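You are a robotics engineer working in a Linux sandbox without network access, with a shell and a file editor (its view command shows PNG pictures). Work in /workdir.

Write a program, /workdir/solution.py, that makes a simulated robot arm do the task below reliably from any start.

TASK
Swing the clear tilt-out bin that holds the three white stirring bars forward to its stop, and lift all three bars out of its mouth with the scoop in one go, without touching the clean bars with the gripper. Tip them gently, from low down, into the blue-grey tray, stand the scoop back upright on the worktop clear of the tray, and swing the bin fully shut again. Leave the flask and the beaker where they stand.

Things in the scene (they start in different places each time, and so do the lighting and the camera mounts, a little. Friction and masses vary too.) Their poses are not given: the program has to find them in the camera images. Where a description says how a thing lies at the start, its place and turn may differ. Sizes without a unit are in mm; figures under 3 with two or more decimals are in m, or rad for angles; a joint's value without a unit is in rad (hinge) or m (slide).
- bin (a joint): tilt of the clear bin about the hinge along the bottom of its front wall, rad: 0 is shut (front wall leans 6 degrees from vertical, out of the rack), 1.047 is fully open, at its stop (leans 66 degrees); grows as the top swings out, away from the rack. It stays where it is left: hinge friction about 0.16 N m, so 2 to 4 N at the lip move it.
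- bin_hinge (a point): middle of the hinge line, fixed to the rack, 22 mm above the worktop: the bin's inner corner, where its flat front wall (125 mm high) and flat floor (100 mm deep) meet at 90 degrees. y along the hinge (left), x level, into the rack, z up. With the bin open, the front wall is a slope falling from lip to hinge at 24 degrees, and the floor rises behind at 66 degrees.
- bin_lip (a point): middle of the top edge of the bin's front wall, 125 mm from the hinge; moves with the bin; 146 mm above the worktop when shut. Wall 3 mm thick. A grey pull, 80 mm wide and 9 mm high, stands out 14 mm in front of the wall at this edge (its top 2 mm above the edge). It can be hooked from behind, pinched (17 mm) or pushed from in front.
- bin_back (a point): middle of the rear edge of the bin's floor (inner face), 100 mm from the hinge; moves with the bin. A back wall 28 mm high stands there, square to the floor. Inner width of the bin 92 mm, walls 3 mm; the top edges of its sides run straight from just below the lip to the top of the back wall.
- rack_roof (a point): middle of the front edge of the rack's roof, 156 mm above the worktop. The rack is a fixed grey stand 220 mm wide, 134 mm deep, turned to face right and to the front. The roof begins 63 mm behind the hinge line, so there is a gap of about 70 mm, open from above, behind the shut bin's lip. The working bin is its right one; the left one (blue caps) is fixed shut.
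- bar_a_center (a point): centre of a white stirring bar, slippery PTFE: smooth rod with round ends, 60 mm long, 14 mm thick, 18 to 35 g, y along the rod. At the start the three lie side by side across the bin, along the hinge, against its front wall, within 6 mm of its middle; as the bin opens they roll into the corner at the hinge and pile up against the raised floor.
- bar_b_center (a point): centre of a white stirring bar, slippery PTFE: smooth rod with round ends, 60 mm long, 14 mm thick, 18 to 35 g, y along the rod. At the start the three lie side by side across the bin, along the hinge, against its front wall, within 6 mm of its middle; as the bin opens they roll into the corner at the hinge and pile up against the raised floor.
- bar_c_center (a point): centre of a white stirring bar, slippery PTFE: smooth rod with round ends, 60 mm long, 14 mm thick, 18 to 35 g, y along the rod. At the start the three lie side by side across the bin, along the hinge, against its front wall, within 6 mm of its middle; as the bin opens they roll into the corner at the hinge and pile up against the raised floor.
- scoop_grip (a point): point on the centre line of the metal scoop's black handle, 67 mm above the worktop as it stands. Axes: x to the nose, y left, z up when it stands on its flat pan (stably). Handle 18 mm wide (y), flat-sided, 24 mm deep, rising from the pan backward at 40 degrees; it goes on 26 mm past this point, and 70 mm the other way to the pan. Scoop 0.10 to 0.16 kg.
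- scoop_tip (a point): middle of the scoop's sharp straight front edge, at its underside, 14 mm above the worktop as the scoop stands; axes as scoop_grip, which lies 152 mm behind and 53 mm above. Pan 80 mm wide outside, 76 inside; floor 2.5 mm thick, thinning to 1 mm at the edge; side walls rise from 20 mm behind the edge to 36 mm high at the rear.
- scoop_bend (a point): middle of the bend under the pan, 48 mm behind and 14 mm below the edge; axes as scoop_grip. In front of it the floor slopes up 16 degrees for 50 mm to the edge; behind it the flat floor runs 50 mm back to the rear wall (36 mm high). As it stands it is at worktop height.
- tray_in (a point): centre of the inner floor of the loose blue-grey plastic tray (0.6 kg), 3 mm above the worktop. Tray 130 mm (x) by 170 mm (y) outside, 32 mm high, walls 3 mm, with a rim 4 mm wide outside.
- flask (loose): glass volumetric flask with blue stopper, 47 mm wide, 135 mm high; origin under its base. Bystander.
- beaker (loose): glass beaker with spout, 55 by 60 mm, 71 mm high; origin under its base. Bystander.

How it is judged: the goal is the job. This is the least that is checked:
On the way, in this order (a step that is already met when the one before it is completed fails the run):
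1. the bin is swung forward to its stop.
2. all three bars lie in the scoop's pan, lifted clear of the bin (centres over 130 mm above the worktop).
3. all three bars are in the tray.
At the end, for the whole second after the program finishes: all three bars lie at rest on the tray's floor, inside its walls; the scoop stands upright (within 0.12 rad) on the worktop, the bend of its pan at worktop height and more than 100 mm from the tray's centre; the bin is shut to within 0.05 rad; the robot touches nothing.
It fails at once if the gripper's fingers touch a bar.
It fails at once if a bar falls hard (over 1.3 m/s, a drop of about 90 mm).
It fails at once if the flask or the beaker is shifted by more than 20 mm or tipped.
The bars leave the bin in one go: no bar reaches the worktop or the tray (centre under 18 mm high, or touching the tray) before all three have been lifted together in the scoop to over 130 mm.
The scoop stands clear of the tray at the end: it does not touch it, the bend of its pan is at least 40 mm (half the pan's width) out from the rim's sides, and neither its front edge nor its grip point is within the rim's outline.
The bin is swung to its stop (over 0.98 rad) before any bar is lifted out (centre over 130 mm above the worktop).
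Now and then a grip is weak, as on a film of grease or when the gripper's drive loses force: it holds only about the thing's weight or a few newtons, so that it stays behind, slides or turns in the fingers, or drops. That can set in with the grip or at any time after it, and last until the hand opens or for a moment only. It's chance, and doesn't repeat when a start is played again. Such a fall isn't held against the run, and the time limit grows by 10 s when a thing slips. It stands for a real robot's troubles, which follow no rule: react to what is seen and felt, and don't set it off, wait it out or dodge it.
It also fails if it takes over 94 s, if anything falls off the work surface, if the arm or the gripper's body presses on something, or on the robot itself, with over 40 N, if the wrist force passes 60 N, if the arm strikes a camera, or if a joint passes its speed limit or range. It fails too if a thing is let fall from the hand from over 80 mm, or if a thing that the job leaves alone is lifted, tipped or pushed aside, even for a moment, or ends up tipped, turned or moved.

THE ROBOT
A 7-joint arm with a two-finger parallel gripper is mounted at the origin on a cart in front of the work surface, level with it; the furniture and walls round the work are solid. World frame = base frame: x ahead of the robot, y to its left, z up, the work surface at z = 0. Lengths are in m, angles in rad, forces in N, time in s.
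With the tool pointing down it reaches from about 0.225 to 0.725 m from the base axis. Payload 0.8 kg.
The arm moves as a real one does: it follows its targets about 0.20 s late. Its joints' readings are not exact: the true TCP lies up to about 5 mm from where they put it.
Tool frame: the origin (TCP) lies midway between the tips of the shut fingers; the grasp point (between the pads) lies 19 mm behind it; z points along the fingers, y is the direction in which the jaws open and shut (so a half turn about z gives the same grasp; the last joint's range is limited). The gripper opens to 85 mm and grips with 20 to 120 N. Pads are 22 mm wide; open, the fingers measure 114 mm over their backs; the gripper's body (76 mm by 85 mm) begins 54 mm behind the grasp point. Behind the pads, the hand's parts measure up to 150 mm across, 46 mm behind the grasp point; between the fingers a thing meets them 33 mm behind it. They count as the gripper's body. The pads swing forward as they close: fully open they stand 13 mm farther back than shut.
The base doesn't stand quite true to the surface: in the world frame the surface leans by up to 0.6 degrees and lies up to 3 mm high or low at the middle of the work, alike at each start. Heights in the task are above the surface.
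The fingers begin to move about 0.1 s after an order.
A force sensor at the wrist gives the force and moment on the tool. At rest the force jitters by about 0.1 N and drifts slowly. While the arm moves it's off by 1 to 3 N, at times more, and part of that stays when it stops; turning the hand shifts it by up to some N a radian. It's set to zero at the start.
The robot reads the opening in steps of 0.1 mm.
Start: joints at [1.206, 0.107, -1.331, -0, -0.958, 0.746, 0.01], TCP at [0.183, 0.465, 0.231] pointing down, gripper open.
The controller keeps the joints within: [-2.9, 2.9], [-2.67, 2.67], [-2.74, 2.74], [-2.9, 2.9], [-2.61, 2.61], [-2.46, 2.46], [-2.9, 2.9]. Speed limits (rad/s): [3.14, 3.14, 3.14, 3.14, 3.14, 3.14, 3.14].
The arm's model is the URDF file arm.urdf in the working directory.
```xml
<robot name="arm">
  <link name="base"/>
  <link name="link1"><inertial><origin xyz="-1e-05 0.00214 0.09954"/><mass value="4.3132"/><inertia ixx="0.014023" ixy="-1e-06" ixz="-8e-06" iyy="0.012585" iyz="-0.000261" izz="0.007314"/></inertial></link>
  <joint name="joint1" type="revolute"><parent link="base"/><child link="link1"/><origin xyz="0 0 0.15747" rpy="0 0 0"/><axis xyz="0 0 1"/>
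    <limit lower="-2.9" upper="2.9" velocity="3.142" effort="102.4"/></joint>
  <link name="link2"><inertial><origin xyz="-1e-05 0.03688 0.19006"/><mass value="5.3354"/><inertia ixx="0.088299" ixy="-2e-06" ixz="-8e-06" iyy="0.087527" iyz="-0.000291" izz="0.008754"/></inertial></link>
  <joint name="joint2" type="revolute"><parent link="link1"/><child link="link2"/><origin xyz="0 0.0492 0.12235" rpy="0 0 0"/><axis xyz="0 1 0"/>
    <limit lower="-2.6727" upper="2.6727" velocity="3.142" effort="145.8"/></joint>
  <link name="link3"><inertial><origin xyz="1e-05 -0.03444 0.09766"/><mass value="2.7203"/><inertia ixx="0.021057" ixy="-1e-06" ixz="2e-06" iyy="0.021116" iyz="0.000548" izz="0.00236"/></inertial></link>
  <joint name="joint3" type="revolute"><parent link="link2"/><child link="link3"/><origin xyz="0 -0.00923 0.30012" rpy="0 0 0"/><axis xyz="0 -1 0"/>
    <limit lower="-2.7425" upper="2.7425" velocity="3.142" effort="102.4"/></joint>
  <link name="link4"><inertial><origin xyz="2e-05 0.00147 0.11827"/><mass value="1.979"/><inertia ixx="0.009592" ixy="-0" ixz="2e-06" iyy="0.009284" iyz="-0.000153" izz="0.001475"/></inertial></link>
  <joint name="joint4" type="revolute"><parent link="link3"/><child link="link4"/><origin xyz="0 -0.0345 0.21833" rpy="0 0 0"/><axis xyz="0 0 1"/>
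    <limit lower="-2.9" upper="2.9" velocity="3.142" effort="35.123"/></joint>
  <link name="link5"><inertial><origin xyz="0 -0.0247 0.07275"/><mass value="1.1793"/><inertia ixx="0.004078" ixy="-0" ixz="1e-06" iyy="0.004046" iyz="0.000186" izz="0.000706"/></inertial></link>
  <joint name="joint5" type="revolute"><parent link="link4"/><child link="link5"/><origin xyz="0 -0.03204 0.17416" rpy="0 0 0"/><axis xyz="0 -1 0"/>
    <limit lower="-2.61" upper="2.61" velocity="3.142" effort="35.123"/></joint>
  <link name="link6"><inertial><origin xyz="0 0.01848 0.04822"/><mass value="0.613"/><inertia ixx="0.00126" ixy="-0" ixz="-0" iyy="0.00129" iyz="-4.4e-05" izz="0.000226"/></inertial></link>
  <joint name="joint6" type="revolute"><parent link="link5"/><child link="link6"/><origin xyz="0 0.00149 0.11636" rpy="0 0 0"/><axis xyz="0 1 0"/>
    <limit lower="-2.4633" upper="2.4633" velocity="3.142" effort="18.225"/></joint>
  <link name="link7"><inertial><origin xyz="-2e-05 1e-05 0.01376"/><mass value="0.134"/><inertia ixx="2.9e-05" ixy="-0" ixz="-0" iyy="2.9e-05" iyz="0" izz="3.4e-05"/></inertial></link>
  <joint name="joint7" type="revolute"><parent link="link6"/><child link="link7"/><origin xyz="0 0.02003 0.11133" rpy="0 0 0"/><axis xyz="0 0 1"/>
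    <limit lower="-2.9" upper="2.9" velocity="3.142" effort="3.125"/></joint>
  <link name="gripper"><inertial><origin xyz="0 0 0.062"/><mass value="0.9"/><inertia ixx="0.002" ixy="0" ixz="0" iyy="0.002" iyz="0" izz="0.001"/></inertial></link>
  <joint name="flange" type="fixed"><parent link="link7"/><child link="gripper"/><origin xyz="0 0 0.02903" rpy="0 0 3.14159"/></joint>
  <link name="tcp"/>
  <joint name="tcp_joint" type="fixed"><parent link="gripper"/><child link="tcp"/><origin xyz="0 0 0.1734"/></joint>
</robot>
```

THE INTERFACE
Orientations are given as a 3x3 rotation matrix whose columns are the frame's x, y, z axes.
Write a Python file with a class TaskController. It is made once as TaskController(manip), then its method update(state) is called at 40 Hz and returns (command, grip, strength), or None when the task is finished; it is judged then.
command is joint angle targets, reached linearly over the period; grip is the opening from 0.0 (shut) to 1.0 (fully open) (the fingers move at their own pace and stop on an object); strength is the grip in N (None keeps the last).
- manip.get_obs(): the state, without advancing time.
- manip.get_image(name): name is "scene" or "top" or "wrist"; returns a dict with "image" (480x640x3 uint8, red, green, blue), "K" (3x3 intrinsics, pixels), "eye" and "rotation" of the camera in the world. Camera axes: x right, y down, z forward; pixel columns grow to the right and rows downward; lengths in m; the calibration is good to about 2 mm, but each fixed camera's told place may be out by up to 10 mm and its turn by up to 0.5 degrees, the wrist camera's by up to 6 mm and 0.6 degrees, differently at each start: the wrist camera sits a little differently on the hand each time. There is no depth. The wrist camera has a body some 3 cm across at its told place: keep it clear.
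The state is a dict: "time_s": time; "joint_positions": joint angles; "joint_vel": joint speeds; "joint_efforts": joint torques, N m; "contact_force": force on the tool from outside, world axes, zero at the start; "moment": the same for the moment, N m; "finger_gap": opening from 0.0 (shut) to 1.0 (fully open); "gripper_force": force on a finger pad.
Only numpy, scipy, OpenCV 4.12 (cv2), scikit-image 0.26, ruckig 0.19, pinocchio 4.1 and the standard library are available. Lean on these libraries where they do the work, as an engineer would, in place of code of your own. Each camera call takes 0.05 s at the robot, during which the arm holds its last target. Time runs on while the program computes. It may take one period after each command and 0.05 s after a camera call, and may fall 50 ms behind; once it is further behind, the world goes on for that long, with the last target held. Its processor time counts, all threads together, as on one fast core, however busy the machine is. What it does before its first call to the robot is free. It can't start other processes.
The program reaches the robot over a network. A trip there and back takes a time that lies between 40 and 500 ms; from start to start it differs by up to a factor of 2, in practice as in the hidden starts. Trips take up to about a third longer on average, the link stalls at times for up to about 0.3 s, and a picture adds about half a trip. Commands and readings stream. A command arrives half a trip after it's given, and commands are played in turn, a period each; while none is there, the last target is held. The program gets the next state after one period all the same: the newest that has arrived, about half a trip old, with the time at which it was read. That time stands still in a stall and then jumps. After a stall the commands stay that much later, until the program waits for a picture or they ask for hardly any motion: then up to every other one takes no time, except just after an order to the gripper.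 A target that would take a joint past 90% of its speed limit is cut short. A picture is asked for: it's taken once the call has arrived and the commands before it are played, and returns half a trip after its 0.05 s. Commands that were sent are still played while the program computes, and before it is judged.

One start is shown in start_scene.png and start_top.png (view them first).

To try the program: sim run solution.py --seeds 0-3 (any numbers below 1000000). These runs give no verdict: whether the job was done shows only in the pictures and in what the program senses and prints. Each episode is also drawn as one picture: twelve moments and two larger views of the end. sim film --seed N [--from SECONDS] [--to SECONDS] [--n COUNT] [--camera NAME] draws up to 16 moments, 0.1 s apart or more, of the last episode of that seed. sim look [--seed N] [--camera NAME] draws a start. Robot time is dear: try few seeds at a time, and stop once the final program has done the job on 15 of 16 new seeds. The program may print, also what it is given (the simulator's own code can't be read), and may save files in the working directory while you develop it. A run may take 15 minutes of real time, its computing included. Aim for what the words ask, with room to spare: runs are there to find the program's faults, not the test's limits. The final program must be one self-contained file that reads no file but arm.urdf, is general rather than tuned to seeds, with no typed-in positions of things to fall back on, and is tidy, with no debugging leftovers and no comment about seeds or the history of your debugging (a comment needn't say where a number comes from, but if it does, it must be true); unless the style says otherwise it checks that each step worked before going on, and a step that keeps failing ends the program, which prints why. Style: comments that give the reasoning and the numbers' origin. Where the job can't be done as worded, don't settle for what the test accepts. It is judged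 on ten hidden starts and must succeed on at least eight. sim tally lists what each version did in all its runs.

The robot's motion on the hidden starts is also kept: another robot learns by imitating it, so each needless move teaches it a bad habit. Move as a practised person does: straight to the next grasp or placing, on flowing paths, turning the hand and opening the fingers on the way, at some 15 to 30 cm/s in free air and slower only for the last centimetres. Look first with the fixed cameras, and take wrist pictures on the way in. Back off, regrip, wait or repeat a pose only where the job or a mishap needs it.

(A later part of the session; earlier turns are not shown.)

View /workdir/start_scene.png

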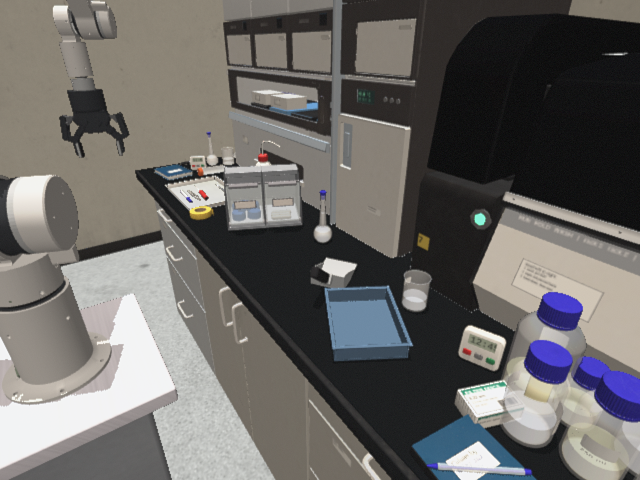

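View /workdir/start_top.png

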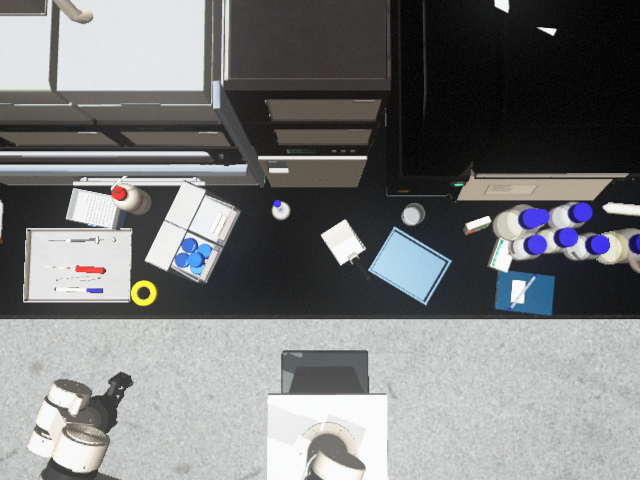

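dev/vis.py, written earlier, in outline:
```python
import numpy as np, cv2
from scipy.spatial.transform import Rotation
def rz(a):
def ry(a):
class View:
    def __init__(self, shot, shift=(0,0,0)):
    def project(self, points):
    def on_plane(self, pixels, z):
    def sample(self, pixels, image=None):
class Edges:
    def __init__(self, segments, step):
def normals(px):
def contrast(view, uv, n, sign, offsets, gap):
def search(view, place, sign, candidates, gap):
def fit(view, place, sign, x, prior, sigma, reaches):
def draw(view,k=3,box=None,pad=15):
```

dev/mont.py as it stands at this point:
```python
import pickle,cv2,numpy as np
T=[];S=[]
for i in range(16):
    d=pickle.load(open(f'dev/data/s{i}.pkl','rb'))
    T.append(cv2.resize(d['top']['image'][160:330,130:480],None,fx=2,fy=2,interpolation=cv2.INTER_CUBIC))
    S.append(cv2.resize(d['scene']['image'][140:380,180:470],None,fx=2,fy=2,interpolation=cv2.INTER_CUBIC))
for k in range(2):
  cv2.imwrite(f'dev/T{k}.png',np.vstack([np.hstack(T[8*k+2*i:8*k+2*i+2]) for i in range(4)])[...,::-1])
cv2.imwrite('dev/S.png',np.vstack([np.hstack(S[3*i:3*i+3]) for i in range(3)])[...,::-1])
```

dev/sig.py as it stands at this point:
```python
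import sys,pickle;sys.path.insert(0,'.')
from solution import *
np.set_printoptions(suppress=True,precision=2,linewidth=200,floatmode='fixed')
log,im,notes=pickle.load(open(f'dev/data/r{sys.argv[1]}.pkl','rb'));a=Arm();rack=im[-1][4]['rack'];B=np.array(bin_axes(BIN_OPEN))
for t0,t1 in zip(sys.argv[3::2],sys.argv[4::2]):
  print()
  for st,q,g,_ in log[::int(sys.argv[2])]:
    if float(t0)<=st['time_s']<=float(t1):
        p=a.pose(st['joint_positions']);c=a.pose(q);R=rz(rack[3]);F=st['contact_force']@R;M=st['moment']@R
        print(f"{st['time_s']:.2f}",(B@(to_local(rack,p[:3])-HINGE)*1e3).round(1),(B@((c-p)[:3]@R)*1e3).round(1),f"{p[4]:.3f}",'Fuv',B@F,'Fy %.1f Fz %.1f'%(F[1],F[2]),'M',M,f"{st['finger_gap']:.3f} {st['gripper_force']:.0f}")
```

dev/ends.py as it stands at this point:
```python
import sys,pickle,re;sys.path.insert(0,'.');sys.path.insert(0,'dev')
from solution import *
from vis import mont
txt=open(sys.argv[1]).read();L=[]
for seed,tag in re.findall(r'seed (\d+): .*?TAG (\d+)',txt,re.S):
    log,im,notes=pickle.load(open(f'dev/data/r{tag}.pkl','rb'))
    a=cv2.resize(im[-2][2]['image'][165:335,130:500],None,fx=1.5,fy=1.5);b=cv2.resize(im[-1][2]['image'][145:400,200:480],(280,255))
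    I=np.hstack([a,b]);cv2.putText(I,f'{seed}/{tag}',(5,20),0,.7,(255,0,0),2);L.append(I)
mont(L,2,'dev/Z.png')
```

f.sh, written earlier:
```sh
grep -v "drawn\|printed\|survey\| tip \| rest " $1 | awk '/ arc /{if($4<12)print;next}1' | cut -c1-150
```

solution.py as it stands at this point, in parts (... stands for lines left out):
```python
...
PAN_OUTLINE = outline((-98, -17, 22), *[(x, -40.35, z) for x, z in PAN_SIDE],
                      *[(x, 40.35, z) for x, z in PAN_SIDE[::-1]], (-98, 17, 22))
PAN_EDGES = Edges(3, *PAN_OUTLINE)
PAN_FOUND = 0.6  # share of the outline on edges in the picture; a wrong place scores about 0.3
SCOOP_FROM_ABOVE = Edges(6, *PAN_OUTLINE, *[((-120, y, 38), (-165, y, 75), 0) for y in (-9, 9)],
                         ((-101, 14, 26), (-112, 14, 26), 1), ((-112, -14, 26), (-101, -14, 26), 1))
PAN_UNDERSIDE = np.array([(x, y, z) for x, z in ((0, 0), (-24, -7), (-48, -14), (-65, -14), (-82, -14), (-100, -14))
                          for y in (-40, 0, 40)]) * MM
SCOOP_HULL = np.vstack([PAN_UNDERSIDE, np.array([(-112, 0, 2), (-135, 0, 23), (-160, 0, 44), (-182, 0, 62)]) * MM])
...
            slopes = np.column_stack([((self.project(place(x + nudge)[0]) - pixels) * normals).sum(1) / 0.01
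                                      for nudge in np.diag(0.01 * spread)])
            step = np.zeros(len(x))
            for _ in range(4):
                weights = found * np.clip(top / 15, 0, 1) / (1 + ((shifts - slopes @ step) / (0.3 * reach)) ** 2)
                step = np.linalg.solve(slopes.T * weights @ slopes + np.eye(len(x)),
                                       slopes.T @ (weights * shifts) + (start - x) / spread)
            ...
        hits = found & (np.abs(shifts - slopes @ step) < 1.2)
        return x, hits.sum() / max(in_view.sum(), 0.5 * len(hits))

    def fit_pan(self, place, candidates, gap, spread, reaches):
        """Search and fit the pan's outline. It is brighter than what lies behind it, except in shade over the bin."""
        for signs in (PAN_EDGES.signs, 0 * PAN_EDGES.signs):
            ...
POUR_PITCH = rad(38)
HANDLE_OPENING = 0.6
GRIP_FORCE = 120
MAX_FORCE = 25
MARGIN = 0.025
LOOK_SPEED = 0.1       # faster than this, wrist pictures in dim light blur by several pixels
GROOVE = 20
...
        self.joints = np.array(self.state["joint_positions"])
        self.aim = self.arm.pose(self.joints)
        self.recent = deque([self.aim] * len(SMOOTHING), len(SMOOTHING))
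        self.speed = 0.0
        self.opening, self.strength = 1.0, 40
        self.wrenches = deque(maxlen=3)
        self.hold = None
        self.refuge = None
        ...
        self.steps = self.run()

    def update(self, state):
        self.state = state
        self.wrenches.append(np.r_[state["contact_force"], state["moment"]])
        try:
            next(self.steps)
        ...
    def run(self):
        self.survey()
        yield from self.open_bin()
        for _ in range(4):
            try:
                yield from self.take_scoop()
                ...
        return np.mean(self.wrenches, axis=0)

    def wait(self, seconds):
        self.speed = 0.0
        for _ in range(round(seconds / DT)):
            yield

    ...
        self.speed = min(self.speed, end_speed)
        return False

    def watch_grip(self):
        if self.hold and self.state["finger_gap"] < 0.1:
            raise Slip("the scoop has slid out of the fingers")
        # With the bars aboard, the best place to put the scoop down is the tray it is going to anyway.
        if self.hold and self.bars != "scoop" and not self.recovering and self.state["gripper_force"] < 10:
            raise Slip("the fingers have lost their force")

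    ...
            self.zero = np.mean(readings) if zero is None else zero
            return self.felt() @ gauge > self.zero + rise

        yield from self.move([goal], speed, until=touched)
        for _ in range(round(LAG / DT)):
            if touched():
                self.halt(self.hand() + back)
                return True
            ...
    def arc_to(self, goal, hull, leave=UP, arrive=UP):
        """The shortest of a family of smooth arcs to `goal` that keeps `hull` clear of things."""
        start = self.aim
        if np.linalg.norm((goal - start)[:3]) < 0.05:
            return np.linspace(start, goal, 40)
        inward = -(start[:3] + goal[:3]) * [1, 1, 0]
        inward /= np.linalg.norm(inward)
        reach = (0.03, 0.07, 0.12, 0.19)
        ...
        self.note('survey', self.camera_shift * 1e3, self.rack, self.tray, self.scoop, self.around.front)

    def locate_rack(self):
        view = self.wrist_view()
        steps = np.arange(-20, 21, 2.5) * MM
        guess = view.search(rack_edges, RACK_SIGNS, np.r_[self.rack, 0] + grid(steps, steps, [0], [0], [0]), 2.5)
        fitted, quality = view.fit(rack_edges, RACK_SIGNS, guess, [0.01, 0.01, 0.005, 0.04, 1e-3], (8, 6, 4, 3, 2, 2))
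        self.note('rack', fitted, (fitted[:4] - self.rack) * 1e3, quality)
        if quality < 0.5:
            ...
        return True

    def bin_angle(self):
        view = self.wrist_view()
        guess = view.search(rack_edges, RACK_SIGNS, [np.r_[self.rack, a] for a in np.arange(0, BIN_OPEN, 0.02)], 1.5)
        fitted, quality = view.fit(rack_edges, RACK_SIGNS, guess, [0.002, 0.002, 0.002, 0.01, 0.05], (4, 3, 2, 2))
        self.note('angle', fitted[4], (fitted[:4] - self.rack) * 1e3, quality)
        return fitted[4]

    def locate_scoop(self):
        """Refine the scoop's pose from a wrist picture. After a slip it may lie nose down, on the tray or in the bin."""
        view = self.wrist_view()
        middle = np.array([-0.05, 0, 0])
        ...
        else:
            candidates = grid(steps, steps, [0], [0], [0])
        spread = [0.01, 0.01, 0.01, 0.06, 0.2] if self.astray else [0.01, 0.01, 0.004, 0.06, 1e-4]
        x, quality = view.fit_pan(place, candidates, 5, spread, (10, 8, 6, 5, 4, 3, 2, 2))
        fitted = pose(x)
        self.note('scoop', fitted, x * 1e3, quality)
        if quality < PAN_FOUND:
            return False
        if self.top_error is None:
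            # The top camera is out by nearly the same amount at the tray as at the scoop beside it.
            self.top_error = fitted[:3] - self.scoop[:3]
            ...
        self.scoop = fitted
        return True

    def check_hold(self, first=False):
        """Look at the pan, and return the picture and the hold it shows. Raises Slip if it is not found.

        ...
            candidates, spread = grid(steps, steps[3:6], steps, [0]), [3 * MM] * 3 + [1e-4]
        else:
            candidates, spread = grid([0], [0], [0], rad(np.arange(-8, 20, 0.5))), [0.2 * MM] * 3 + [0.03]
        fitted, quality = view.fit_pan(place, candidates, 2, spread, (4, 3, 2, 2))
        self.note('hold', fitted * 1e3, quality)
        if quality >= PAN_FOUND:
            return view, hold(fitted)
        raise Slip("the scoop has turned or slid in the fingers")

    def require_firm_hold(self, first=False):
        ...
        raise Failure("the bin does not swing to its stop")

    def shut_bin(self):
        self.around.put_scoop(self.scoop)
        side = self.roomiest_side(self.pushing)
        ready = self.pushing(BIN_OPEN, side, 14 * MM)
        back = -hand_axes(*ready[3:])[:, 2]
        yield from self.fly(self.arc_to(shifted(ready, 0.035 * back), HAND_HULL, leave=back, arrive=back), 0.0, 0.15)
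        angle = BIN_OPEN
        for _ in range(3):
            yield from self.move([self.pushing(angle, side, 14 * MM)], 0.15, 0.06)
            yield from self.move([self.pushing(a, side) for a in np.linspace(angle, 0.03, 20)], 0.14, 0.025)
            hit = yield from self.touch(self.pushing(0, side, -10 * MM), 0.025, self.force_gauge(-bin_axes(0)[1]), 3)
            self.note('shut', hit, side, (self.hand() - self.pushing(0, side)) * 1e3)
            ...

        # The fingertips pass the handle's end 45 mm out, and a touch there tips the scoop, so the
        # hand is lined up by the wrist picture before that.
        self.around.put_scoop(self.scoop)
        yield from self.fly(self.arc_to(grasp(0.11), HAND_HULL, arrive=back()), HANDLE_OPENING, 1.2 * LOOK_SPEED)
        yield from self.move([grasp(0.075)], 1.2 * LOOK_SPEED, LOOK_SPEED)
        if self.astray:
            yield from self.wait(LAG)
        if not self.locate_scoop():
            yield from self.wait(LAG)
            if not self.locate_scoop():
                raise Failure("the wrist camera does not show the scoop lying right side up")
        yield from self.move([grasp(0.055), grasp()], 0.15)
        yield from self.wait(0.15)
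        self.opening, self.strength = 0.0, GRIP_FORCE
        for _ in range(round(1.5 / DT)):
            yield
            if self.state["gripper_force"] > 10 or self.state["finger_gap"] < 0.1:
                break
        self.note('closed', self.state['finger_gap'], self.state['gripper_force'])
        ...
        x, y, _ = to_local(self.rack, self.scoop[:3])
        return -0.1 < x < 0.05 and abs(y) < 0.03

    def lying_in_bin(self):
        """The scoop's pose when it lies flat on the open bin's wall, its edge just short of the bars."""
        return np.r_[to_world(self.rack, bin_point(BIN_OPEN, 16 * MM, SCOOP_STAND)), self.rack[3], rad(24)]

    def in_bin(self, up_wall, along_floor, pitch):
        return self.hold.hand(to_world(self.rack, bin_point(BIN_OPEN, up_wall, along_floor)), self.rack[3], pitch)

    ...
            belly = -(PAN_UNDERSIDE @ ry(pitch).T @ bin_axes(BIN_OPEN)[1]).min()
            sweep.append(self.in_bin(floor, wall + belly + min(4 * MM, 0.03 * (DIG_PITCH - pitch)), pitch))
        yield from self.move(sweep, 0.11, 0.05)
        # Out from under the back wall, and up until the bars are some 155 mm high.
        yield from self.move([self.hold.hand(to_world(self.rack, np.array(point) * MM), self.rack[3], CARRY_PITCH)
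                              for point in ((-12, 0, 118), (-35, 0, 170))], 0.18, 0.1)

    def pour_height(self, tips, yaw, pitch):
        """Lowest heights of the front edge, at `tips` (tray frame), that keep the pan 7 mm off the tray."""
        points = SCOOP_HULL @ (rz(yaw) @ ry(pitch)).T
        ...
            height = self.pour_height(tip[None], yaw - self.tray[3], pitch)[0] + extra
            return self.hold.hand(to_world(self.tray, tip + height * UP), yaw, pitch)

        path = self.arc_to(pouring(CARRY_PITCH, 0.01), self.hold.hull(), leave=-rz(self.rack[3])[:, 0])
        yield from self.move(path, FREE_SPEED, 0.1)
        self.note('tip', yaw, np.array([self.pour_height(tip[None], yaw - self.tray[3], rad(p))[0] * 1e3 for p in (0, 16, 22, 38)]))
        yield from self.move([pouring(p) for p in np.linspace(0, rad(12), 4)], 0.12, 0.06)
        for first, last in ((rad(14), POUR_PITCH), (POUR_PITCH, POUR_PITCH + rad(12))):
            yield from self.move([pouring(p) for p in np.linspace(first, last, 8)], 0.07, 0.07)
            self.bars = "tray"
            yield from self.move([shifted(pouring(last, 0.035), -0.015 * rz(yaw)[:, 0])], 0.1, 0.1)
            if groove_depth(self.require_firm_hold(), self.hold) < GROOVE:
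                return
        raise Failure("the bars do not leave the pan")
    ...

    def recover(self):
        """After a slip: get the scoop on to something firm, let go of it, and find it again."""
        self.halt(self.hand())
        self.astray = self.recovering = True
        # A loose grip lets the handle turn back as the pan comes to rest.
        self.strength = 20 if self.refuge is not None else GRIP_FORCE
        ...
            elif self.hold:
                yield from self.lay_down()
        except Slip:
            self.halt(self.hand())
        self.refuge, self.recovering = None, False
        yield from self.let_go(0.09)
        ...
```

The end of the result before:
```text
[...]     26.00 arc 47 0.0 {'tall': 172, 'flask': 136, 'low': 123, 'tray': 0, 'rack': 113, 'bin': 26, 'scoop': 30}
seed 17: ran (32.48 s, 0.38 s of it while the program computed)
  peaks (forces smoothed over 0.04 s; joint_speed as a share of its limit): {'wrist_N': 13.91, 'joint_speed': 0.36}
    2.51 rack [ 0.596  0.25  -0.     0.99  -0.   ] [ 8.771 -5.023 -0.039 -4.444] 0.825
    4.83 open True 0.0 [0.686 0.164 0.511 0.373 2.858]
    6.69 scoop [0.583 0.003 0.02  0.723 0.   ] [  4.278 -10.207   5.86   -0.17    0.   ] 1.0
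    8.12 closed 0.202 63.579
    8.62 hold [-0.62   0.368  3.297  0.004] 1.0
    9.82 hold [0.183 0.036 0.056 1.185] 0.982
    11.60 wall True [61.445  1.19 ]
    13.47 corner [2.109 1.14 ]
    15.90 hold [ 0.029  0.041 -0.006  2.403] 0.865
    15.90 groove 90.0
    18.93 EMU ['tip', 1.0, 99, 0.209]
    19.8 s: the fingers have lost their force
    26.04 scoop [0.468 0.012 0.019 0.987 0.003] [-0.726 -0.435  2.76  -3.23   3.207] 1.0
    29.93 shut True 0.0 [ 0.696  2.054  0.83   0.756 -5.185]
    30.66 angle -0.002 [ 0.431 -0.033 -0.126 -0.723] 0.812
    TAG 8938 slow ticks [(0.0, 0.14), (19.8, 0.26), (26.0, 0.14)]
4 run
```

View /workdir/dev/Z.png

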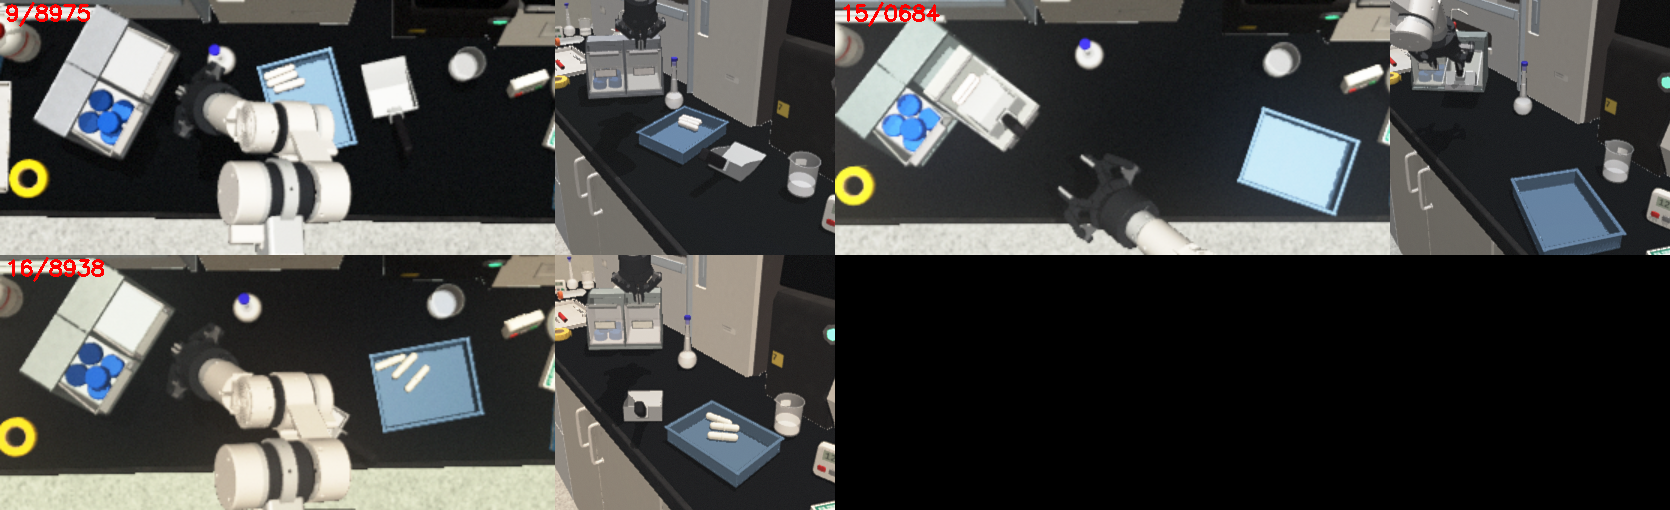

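```bash
cd /workdir; python3 - <<'E'
import sys,pickle,glob;sys.path.insert(0,'/workdir');sys.path.insert(0,'dev')
from solution import *
from vis import mont
log,im,notes=pickle.load(open(f'dev/data/r0684.pkl','rb'));L=[]
for n,t,r,f,d,h in im:
    if n=='wrist' and (29<t<32 or 9.5<t<10.5):
        v=View(r,d['camera_shift']);I=cv2.resize(v.rgb,None,fx=3,fy=3,interpolation=cv2.INTER_CUBIC)
        p=np.r_[to_world(d['rack'], bin_point(BIN_OPEN, 16 * MM, SCOOP_STAND)), d['rack'][3]]
        if t>20:
          for q in v.project(to_world(p,SCOOP_FROM_ABOVE.points[0]@ry(rad(24)).T)): cv2.circle(I,tuple(((q+.5)*3).astype(int).tolist()),2,(255,0,0),-1)
        L.append(I[:1200,750:1400])
mont(L,3,'dev/Z.png')
E
python3 dev/sig.py 0684 3 8.8 10.3 26.9 29.5; sim film --seed 15 --from 8.8 --to 15 --n 16 --camera scene
```

View /workdir/dev/Z.png

```text

9.01 [337.60 -78.60] [ 9.10 19.30] 0.500 Fuv [ 0.05 -0.60] Fy -0.2 Fz -0.5 M [-0.04  0.54  0.01] 0.196 117
9.08 [340.50 -70.50] [ 7.50 20.80] 0.501 Fuv [-0.64  0.39] Fy -0.4 Fz 0.1 M [-0.05  0.49 -0.01] 0.196 117
9.17 [342.50 -67.90] [ 2.70 30.00] 0.500 Fuv [-0.48 -1.19] Fy -0.8 Fz -1.3 M [-0.07  0.59 -0.03] 0.196 117
9.18 [342.70 -67.80] [-2.90 44.70] 0.500 Fuv [-0.41 -0.67] Fy -0.4 Fz -0.8 M [-0.07  0.61 -0.03] 0.196 117
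9.18 [342.70 -67.80] [-9.50 60.50] 0.500 Fuv [-0.41 -0.67] Fy -0.4 Fz -0.8 M [-0.07  0.61 -0.03] 0.196 117
9.18 [342.70 -67.80] [-16.80  76.00] 0.500 Fuv [-0.41 -0.67] Fy -0.4 Fz -0.8 M [-0.07  0.61 -0.03] 0.196 117
9.47 [346.70 -44.20] [-28.70  67.50] 0.496 Fuv [-0.01 -0.07] Fy 0.3 Fz -0.1 M [-0.03  0.48  0.00] 0.196 117
9.53 [346.80 -43.80] [-37.10  81.70] 0.494 Fuv [ 0.01 -0.82] Fy 0.2 Fz -0.7 M [-0.03  0.57  0.01] 0.196 117
9.61 [346.60 -42.60] [-45.60  94.70] 0.487 Fuv [ 1.09 -3.96] Fy -0.4 Fz -3.2 M [-0.12  0.75 -0.04] 0.196 117
9.69 [343.30 -32.50] [-51.50  98.40] 0.473 Fuv [ 0.32 -2.19] Fy -0.2 Fz -1.9 M [-0.09  0.63 -0.02] 0.196 117
9.77 [338.00 -19.80] [-55.90  99.00] 0.450 Fuv [ 0.98 -2.91] Fy -1.2 Fz -2.3 M [-0.07  0.57 -0.00] 0.196 117
9.84 [331.20  -6.30] [-59.50  97.90] 0.417 Fuv [-1.27 -0.94] Fy -0.7 Fz -1.4 M [-0.05  0.51 -0.01] 0.196 117
9.92 [323.80   9.20] [-62.90  93.40] 0.378 Fuv [-1.00  1.34] Fy 0.9 Fz 0.8 M [-0.04  0.30 -0.01] 0.209 14
9.99 [316.50  23.20] [-66.30  87.20] 0.330 Fuv [-1.09  0.11] Fy -0.9 Fz -0.3 M [-0.04  0.51 -0.00] 0.196 117

26.93 [182.90  86.00] [-19.70   1.50] -0.260 Fuv [-0.98  3.30] Fy 0.0 Fz 2.6 M [ 0.09 -1.04 -0.05] 0.195 118
27.01 [182.60  86.40] [-25.40   1.20] -0.263 Fuv [0.35 4.38] Fy 0.3 Fz 4.1 M [ 0.12 -0.71 -0.01] 0.195 118
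27.08 [180.20  87.00] [-29.00   0.70] -0.265 Fuv [1.86 4.01] Fy 0.8 Fz 4.4 M [ 0.03 -0.52  0.01] 0.195 118
27.16 [174.70  86.70] [-29.40   1.00] -0.265 Fuv [1.30 4.23] Fy 0.0 Fz 4.4 M [-0.01 -0.66  0.01] 0.195 118
27.23 [169.10  86.80] [-28.50   1.00] -0.266 Fuv [1.25 4.98] Fy 0.6 Fz 5.1 M [-0.03 -0.64  0.02] 0.195 118
27.31 [163.30  86.80] [-25.30   1.00] -0.266 Fuv [2.20 4.24] Fy 0.6 Fz 4.8 M [-0.05 -0.65  0.01] 0.195 118
27.38 [158.60  86.40] [-22.10   1.50] -0.269 Fuv [0.34 1.79] Fy -0.2 Fz 1.8 M [-0.09 -0.42  0.01] 0.209 11
27.46 [152.60  84.50] [2.10 0.40] -0.274 Fuv [0.65 0.70] Fy 2.1 Fz 0.9 M [-0.04 -0.41  0.02] 0.209 10
27.53 [146.70  84.50] [8.10 0.00] -0.273 Fuv [-1.03 -0.43] Fy 0.4 Fz -0.8 M [-0.05 -0.35  0.02] 0.209 10
27.60 [143.30  84.70] [11.80 -1.70] -0.274 Fuv [-0.66 -1.94] Fy 0.2 Fz -2.0 M [-0.01 -0.25  0.00] 0.209 10
27.68 [140.10  84.70] [15.50 -4.50] -0.271 Fuv [-2.48 -0.85] Fy -0.5 Fz -1.8 M [-0.09 -0.46  0.02] 0.209 10
27.69 [140.10  84.60] [16.10 -7.80] -0.270 Fuv [-2.99 -0.90] Fy -0.3 Fz -2.0 M [-0.08 -0.49  0.02] 0.209 10
27.82 [149.80  86.00] [  7.10 -12.60] -0.270 Fuv [ 1.03 -0.21] Fy 0.3 Fz 0.2 M [ 0.06 -0.14  0.01] 0.209 10
27.91 [151.90  85.50] [  5.50 -15.50] -0.257 Fuv [-0.44 -0.53] Fy -0.7 Fz -0.7 M [-0.05 -0.24  0.00] 0.209 10
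27.98 [153.90  83.00] [  4.20 -16.40] -0.244 Fuv [ 0.28 -0.96] Fy 0.9 Fz -0.8 M [ 0.01 -0.18 -0.01] 0.209 10
28.06 [155.10  80.10] [  3.60 -16.90] -0.216 Fuv [-0.21 -1.03] Fy 0.8 Fz -1.0 M [ 0.00 -0.16 -0.01] 0.209 10
28.13 [156.20  77.80] [  3.10 -18.00] -0.184 Fuv [ 0.04 -1.42] Fy 0.9 Fz -1.3 M [ 0.00 -0.14 -0.00] 0.209 10
28.21 [157.30  75.00] [  2.60 -18.50] -0.149 Fuv [-0.32 -1.28] Fy 0.6 Fz -1.3 M [-0.01 -0.10  0.00] 0.209 10
28.28 [158.30  71.80] [  2.10 -17.90] -0.114 Fuv [-0.46 -1.44] Fy 0.5 Fz -1.5 M [ 0.00 -0.05  0.01] 0.209 10
28.35 [159.20  68.90] [  1.40 -16.10] -0.081 Fuv [-0.83 -0.99] Fy -0.7 Fz -1.2 M [-0.01 -0.04 -0.00] 0.209 10
28.43 [160.90  64.90] [ -0.20 -12.20] -0.042 Fuv [-0.15 -1.35] Fy -0.5 Fz -1.3 M [0.01 0.03 0.01] 0.209 10
28.50 [161.60  61.80] [-1.00 -9.20] -0.010 Fuv [-0.64 -0.57] Fy -0.9 Fz -0.8 M [ 0.01  0.05 -0.00] 0.209 10
28.58 [162.90  58.50] [-2.20 -5.80] 0.026 Fuv [-0.19 -0.69] Fy 0.1 Fz -0.7 M [0.01 0.11 0.01] 0.209 10
28.65 [163.80  56.30] [-3.10 -3.70] 0.047 Fuv [ 0.16 -0.79] Fy 1.3 Fz -0.7 M [-0.01  0.15  0.00] 0.209 10
28.73 [163.80  55.10] [-3.10 -2.40] 0.063 Fuv [ 1.02 -0.24] Fy 0.8 Fz 0.2 M [0.02 0.10 0.00] 0.238 0
28.81 [162.20  55.50] [-1.50 -2.80] 0.076 Fuv [0.27 0.29] Fy 0.1 Fz 0.4 M [-0.01  0.07 -0.00] 0.379 0
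28.88 [161.70  54.70] [-0.80 -1.70] 0.079 Fuv [0.23 0.55] Fy 0.5 Fz 0.6 M [ 0.01  0.06 -0.02] 0.497 0
28.96 [161.30  53.40] [0.70 1.70] 0.080 Fuv [ 0.04 -0.36] Fy 0.1 Fz -0.3 M [-0.00  0.08  0.00] 0.598 0
29.03 [161.00  53.00] [3.90 7.20] 0.081 Fuv [ 0.34 -0.36] Fy 0.3 Fz -0.2 M [-0.00  0.08  0.01] 0.600 0
29.10 [160.80  53.00] [ 8.80 15.90] 0.082 Fuv [ 0.65 -0.17] Fy 0.2 Fz 0.1 M [-0.00  0.06  0.00] 0.600 0
29.18 [160.60  53.00] [15.30 27.40] 0.083 Fuv [ 0.49 -0.32] Fy -0.0 Fz -0.1 M [-0.01  0.08  0.00] 0.600 0
29.26 [161.60  54.00] [21.40 39.30] 0.082 Fuv [ 0.43 -0.74] Fy 0.4 Fz -0.5 M [-0.00  0.07  0.02] 0.600 0
29.33 [164.20  56.10] [26.00 50.40] 0.079 Fuv [ 0.25 -0.75] Fy 0.9 Fz -0.6 M [ 0.00  0.07 -0.00] 0.600 0
29.41 [168.10  61.50] [29.10 57.70] 0.077 Fuv [ 0.42 -2.29] Fy 0.7 Fz -1.9 M [0.02 0.08 0.01] 0.600 0
29.48 [172.40  72.40] [29.80 56.10] 0.080 Fuv [ 1.55 -0.16] Fy -2.0 Fz 0.5 M [0.00 0.06 0.01] 0.600 0
picture: /workdir/pics/part_4_15.png
```

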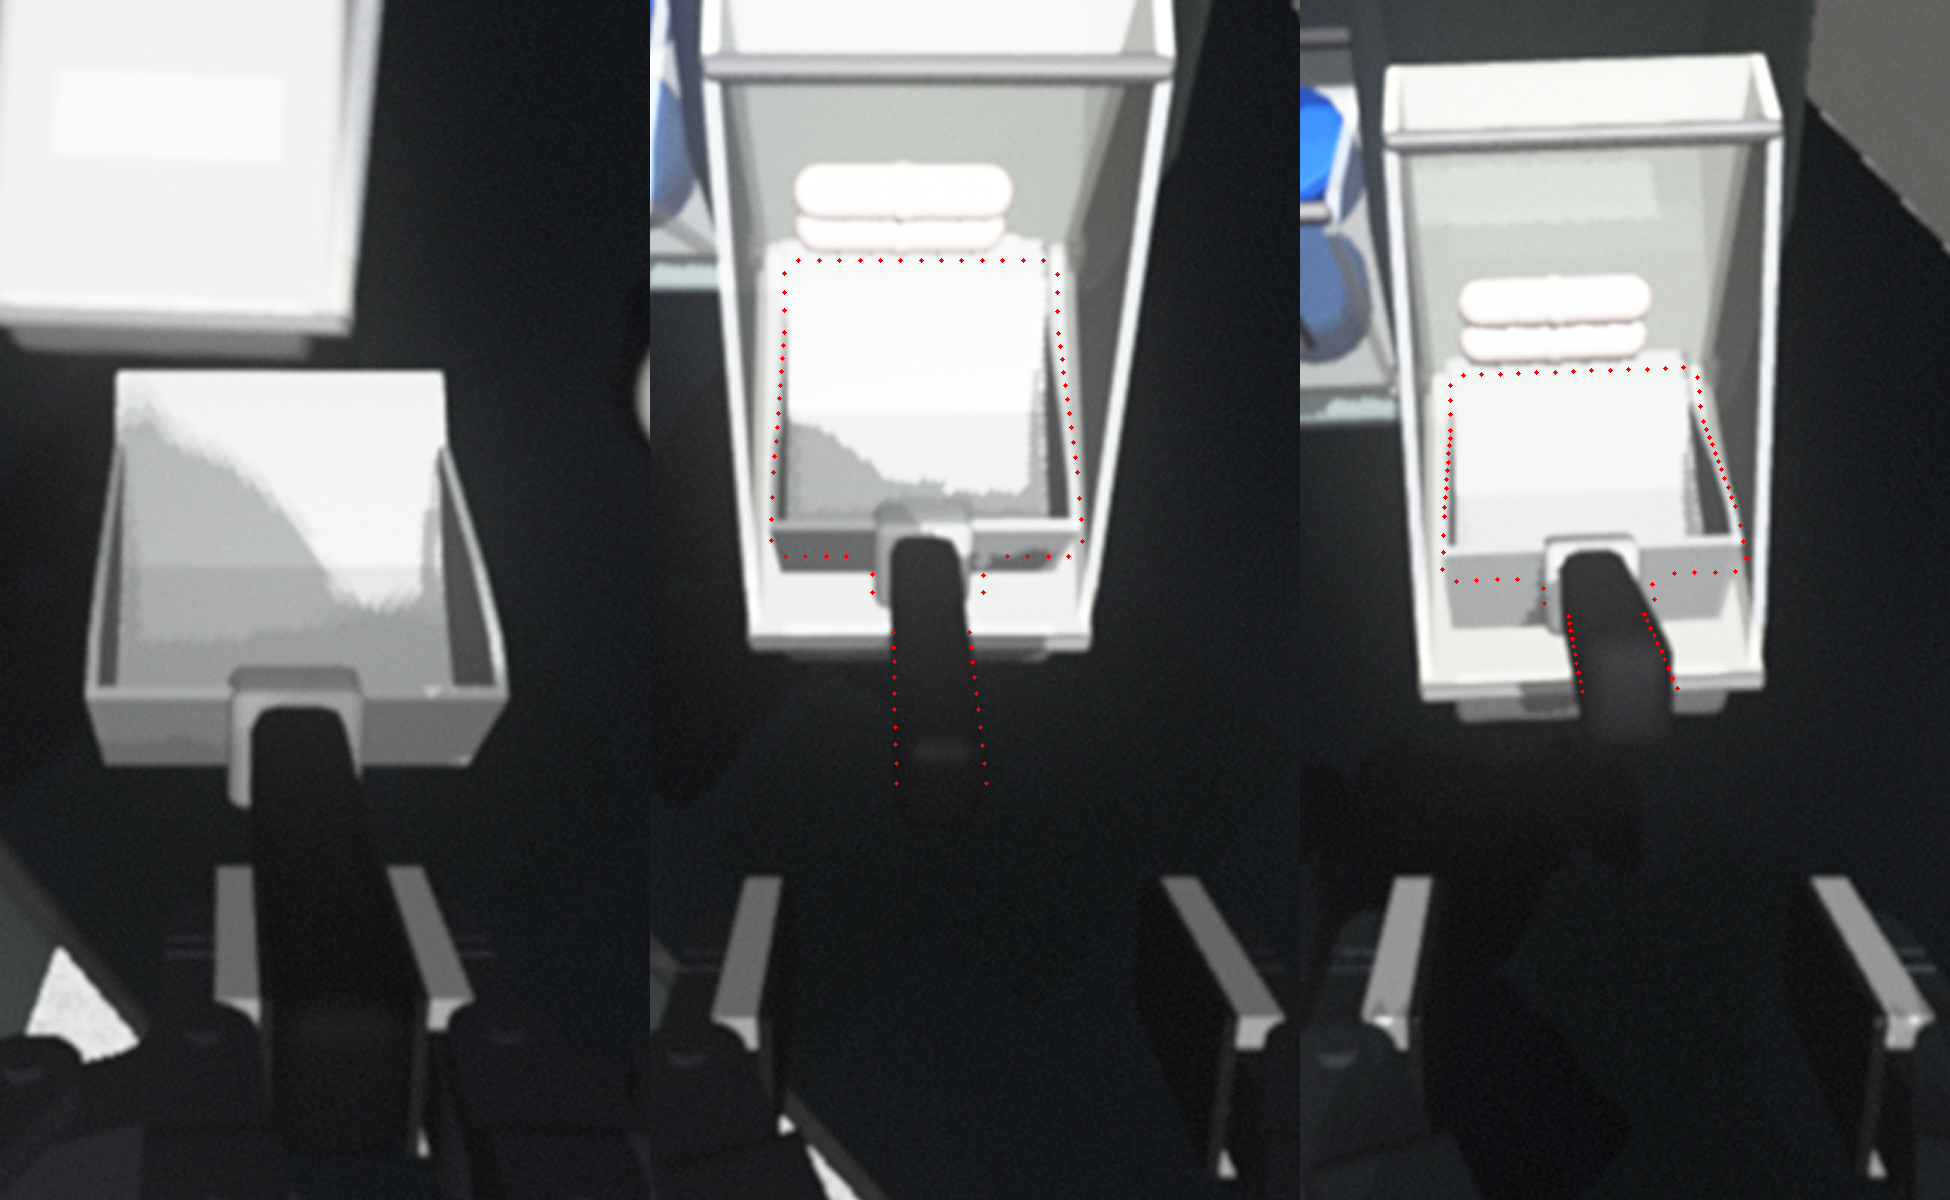

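```bash
cd /workdir; python3 - <<'E'
s=open('solution.py').read()
def rep(a,b,n=1):
    global s
    assert a in s,a
    s=s.replace(a,b)
def block(a,b,new):
    global s
    i=s.index(a);j=s.index(b,i) if b else len(s);s=s[:i]+new+s[j:]
rep("PAN_UNDERSIDE = ",'''# Where the black handle leaves its metal socket: the one clear mark on a scoop lying in the bin.
HANDLE_ROOT = Edges(1.5, ((-100.5, -6, 25.5), (-100.5, 6, 25.5), -1),
                    ((-105, 9, 23), (-116, 9, 32), -1), ((-116, -9, 32), (-105, -9, 23), -1))
PAN_UNDERSIDE = ''')
rep('''        view = self.wrist_view()
        middle =''','''        view = self.wrist_view()
        if self.scoop_in_bin():
            return self.locate_scoop_in_bin(view)
        middle =''')
rep("After a slip it may lie nose down, on the tray or in the bin.","After a slip it may lie tilted, on the tray's rim.")
rep("        x, quality = view.fit_pan(place, candidates, 5, spread, (10, 8, 6, 5, 4, 3, 2, 2))\n","""        x = view.search(place, PAN_EDGES.signs, candidates, 5)
        x, quality = view.fit(place, PAN_EDGES.signs, x, spread, (10, 8, 6, 5, 4, 3, 2, 2))
""")
rep("        if quality < PAN_FOUND:\n            return False\n","        if quality < 0.75 or not (-0.35 < fitted[4] < 0.6 and -0.01 < fitted[2] < 0.07):\n            return False\n")
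rep("    def check_hold(",'''    def locate_scoop_in_bin(self, view):
        def place(x):
            pose = self.lying_in_bin(*x)
            return to_world(pose, HANDLE_ROOT.points @ ry(pose[4]).T)

        x = view.search(place, HANDLE_ROOT.signs, grid(np.arange(-3, 45), np.arange(-8, 9)) * MM, 1.5)
        x, quality = view.fit(place, HANDLE_ROOT.signs, x, [2 * MM] * 2, (2, 2))
        self.note('in bin', x * 1e3, quality)
        self.scoop = self.lying_in_bin(*x)
        return quality > 0.7 and view.sample(view.grey, view.project(place(x + [5 * MM, 0])[:1]))[0, :8].mean() < 70

    def check_hold(''')
block("    def fit_pan","    def blobs","")
rep('''        fitted, quality = view.fit_pan(place, candidates, 2, spread, (4, 3, 2, 2))
        self.note('hold', fitted * 1e3, quality)
        if quality >= PAN_FOUND:
            return view, hold(fitted)
''','''        # The pan is brighter than what lies behind it, except in shade over the bin.
        for signs in (PAN_EDGES.signs, 0 * PAN_EDGES.signs):
            fitted, quality = view.fit(place, signs, view.search(place, signs, candidates, 2), spread, (4, 3, 2, 2))
            self.note('hold', fitted * 1e3, quality)
            if quality > 0.6:
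                return view, hold(fitted)
''')
block("PAN_FOUND =","SCOOP_FROM_ABOVE","")
block("    def lying_in_bin","    def in_bin",'''    def lying_in_bin(self, up_wall=16 * MM, side=0.0):
        """The scoop's pose when it lies flat on the open bin's wall; by default its edge is just short of the bars."""
        return np.r_[to_world(self.rack, bin_point(BIN_OPEN, up_wall, SCOOP_STAND) + [0, side, 0]), self.rack[3], rad(24)]

''')
block("        self.around.put_scoop(self.scoop)\n        yield from self.fly(self.arc_to(grasp(0.11)","        yield from self.move([grasp(0.055)",'''        self.around.put_scoop(self.scoop)
        if np.linalg.norm((grasp(0.09) - self.aim)[:3]) > 0.04:
            yield from self.fly(self.arc_to(grasp(0.11), HAND_HULL, arrive=back()), HANDLE_OPENING, 1.2 * LOOK_SPEED)
            yield from self.move([grasp(0.075)], 1.2 * LOOK_SPEED, LOOK_SPEED)
            if not self.locate_scoop():
                yield from self.wait(LAG)
                if not self.locate_scoop():
                    raise Failure("the wrist camera does not show the scoop lying right side up")
''')
rep('''        if np.linalg.norm((goal - start)[:3]) < 0.05:
            return np.linspace(start, goal, 40)
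''','')
rep('''self.state["gripper_force"] > 10 or''','''self.state["gripper_force"] > WEAK_GRIP or''')
rep('''self.state["gripper_force"] < 10:''','''self.grip_is_weak():''')
rep("    def watch_grip(self):",'''    def grip_is_weak(self):
        return self.state["gripper_force"] < WEAK_GRIP

    def watch_grip(self):''')
rep("MAX_FORCE = 25\n","WEAK_GRIP = 40\nMAX_FORCE = 25\n")
rep('''            braking = ''','''            if until and self.stale > 1:
                yield  # the link has stalled: do not feel the way blind
                continue
            braking = ''')
rep("        self.state = state\n","        self.stale = self.stale + 1 if state[\"time_s\"] == self.state[\"time_s\"] else 0\n        self.state = state\n")
rep("        self.speed = 0.0\n        self.opening","        self.speed = 0.0\n        self.stale = 0\n        self.opening")
rep("        for _ in range(round(LAG / DT)):\n            if touched()","        for _ in range(round(2 * LAG / DT)):\n            if touched()")
rep('''        path = self.arc_to(pouring(CARRY_PITCH, 0.01), self.hold.hull(), leave=-rz(self.rack[3])[:, 0])
        yield from self.move(path, FREE_SPEED, 0.1)
''','''        # Up and back until the bars are some 155 mm high, whatever the hold now is.
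        yield from self.move([self.carrying(-50, 175)], 0.2, 0.2)
        path = self.arc_to(pouring(CARRY_PITCH, 0.01), self.hold.hull(), leave=-rz(self.rack[3])[:, 0])
        if (yield from self.move(path, FREE_SPEED, 0.1, until=self.grip_is_weak)):
            # The nose will have dropped, but up to 16 degrees the pan still keeps the bars.
            _, self.hold = self.check_hold()
            yield from self.move(self.arc_to(pouring(CARRY_PITCH, 0.01), self.hold.hull()), FREE_SPEED, 0.1)
''')
block("        # Out from under the back wall","    def pour_height",'''        yield from self.move([self.carrying(-12, 118), self.carrying(-30, 160)], 0.18, 0.15)  # out from under the back wall

    def carrying(self, x, z):
        """Hand pose with the scoop tipped back and its edge at x, z (mm) in the rack's frame."""
        return self.hold.hand(to_world(self.rack, np.array([x, 0, z]) * MM), self.rack[3], CARRY_PITCH)

''')
rep('''            if groove_depth(self.require_firm_hold(), self.hold) < GROOVE:''','''            if groove_depth(self.require_firm_hold(), self.hold) < GROOVE:''')
rep("        for _ in range(4):\n            try:","        for _ in range(5):\n            try:")
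rep("yield from self.move([goal], speed, until=touched)","yield from self.move([goal], speed, until=touched)")
rep('''        self.halt(self.hand())
        self.astray =''','''        # The arm cannot stop short of the commands already sent: it is left about half-way to the aim.
        self.halt((self.hand() + SMOOTHING @ np.array(self.recent)) / 2)
        self.astray =''')
open('solution.py','w').write(s)
E
cat > dev/t7.py <<'E'
import sys,pickle,glob;sys.path.insert(0,'/workdir');sys.path.insert(0,'dev')
from solution import *
class C(TaskController):
    def __init__(s): pass
    def note(s,*a): print(a)
log,im,notes=pickle.load(open(f'dev/data/r0684.pkl','rb'))
for n,t,r,f,d,h in im:
    if n=='wrist' and t>5:
        c=C();c.rack=d['rack'];print(round(t,1),f,c.locate_scoop_in_bin(View(r,d['camera_shift'])))
E
python3 dev/t7.py
cat > dev/emu.json <<'E'
{"8975":["corner",1.3,99,0.215],"0684":["wall",0.5,99,0.211],"1035":["closed",1.3,99,0.212],"8938":["groove",0.8,0.04,0.22]}
E
sim run dev/log.py --seeds 9,15,16,17 > dev/o1.txt; sh dev/f.sh dev/o1.txt;  python3 dev/ends.py dev/o1.txt
```

View /workdir/dev/Z.png

```text
('in bin', array([44.,  0.]), np.float64(0.0))
6.6 locate_scoop False
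('in bin', array([38., -6.]), np.float64(0.0))
8.8 check_hold False
('in bin', array([45.80950067,  1.75207927]), np.float64(0.5))
10.0 check_hold False
('in bin', array([0., 6.]), np.float64(0.0))
15.4 locate_scoop False
('in bin', array([-3., -3.]), np.float64(0.0))
16.6 locate_scoop False
('in bin', array([-1., -6.]), np.float64(0.0))
20.1 locate_scoop False
('in bin', array([-3.,  6.]), np.float64(0.0))
21.3 locate_scoop False
('in bin', array([ 0., -7.]), np.float64(0.0))
23.3 check_hold False
('in bin', array([10., -5.]), np.float64(0.0))
24.7 check_hold False
('in bin', array([9.28606291, 0.60549577]), np.float64(0.8846153846153846))
29.9 locate_scoop True
('in bin', array([7.72779416, 0.60460018]), np.float64(1.0))
31.4 locate_scoop True
('in bin', array([44.71020479,  2.29468294]), np.float64(0.5769230769230769))
34.8 locate_scoop False
seed 9: ran (22.96 s, 0.06 s of it while the program computed)
  peaks (forces smoothed over 0.04 s; joint_speed as a share of its limit): {'wrist_N': 12.22, 'joint_speed': 0.29}
    2.60 rack [ 0.604  0.259  0.001  1.099 -0.   ] [-13.489  -1.647   0.686   5.122] 0.794
    5.00 open True 0.02 [ 0.442 -0.129 -0.488  0.364  2.544]
    5.00 arc 72 0.0 {'tall': 0, 'flask': 32, 'low': 49, 'tray': 90, 'rack': 61, 'bin': 0, 'scoop': 54}
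    7.78 scoop [ 0.534 -0.198  0.023  0.996 -0.   ] [-5.781  6.491  9.187  8.618 -0.003] 1.0
    9.02 closed 0.196 110.684
    9.52 hold [-0.702 -0.011  3.019 -0.002] 1.0
    11.39 hold [0.145 0.036 0.091 3.235] 0.982
    13.37 wall True [61.474  0.779]
    15.32 corner [2.339 0.679]
    16.62 EMU ['corner', 1.3, 99, 0.215]
    16.9 s: the fingers have lost their force
    19.27 in bin [-5.302  0.184] 0.962
    Stopped at 21.2 s: the scoop has come to lie with its handle out of reach
    TAG 8975 slow ticks [(0.0, 0.1)]
seed 15: stopped at 17.12 s: the arm or the gripper's body pressed on something with over 40 N (gripper body on scoop_c5) (17.12 s, 0.08 s of it while
  peaks (forces smoothed over 0.04 s; joint_speed as a share of its limit): {'wrist_N': 15.06, 'joint_speed': 0.44}
    2.52 rack [ 0.584  0.282 -0.002  0.912 -0.   ] [-0.616 -5.147 -1.659 -1.189] 0.803
    4.82 open True 0.0 [1.189 0.501 1.565 0.097 4.542]
    6.57 scoop [0.575 0.037 0.018 0.988 0.   ] [-4.07  -1.176  3.921  3.362  0.003] 1.0
    8.32 closed 0.196 116.926
    8.82 hold [ 0.567 -0.294  3.522  0.006] 0.991
    10.04 hold [0.212 0.068 0.009 1.507] 0.937
    12.25 wall True [61.442  1.288]
    12.76 EMU ['wall', 0.5, 99, 0.211]
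    13.1 s: the fingers have lost their force
    15.48 in bin [-4.229 -0.129] 0.731
seed 16: ran (41.51 s, 0.42 s of it while the program computed)
  peaks (forces smoothed over 0.04 s; joint_speed as a share of its limit): {'wrist_N': 15.99, 'joint_speed': 0.62}
    2.56 rack [ 0.585  0.263 -0.     0.988 -0.   ] [ 3.234  9.029 -0.449  0.557] 0.842
    4.97 open True 0.0 [ 1.023  0.033  1.046 -0.049  2.914]
    4.97 arc 72 5.6 {'tall': 0, 'flask': 37, 'low': 51, 'tray': 49, 'rack': 68, 'bin': 0, 'scoop': 55}
    7.81 scoop [ 0.563 -0.235  0.022  0.705  0.   ] [11.817  4.593  7.675  4.229  0.001] 1.0
    9.25 closed 0.196 112.382
    9.75 hold [-0.115  0.114  3.295  0.004] 1.0
    10.55 EMU ['closed', 1.3, 99, 0.212]
    10.8 s: the fingers have lost their force
    16.05 scoop [ 0.501 -0.129  0.013  1.371  0.298] [ -2.894  -3.345   8.815 361.195 298.196] 0.315
    19.33 scoop [ 0.534 -0.164  0.021  0.233  0.   ] [-1.189  0.02  -0.542 10.286  0.319] 1.0
    20.74 closed 0.196 111.701
    21.26 hold [-0.424  0.277  3.572  0.003] 1.0
    22.81 hold [ 0.161 -0.007  0.08   0.08 ] 0.946
    24.61 wall True [61.444  1.577]
    26.43 corner [3.111 0.683]
    28.76 hold [ 0.027  0.111 -0.031 -4.855] 0.955
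    28.76 groove 54.0
    32.12 hold [0.062 0.087 0.062 7.013] 0.991
    34.28 down True [ 1.27  -0.472 -1.402  0.342  3.068]
    35.08 scoop [ 0.581 -0.071  0.018  0.137 -0.   ] [ 3.274 -2.062 -0.824 -1.67  -0.001] 1.0
    38.83 shut True 0.02 [ 0.76   2.61   0.992  1.59  -7.961]
    39.55 angle -0.004 [ 0.14  -0.09  -0.175 -1.01 ] 0.857
    TAG 1035 slow ticks [(0.0, 0.12), (10.8, 0.25), (16.1, 0.12), (17.9, 0.06), (19.3, 0.11), (32.1, 0.04), (35.1, 0.04)]
seed 17: ran (25.13 s, 0.28 s of it while the program computed)
  peaks (forces smoothed over 0.04 s; joint_speed as a share of its limit): {'wrist_N': 14.07, 'joint_speed': 0.36}
    2.49 rack [ 0.596  0.25  -0.     0.99  -0.   ] [ 8.789 -5.    -0.125 -4.196] 0.846
    4.83 open True 0.0 [0.7   0.191 0.547 0.417 2.895]
    6.68 scoop [ 0.583  0.003  0.02   0.723 -0.   ] [  4.379 -10.175   5.745  -0.497  -0.   ] 1.0
    8.12 closed 0.202 63.616
    8.62 hold [-0.617  0.352  3.244  0.004] 1.0
    9.82 hold [0.158 0.038 0.041 1.193] 0.982
    11.58 wall True [61.445  1.18 ]
    13.46 corner [2.136 1.134]
    15.81 hold [-0.039  0.041 -0.016  1.954] 0.955
    15.81 groove 83.0
    16.62 EMU ['groove', 0.8, 0.04, 0.22]
    16.79 hold [-0.179  0.174  0.003 93.415] 0.468
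    16.79 hold [-0.177  0.184  0.001 93.445] 0.486
    16.8 s: the scoop has turned or slid in the fingers
    Stopped at 23.4 s: the scoop slipped with the bars in it, and they are not all in the tray
    TAG 8938 slow ticks [(0.0, 0.11), (16.8, 0.29)]
4 run
```

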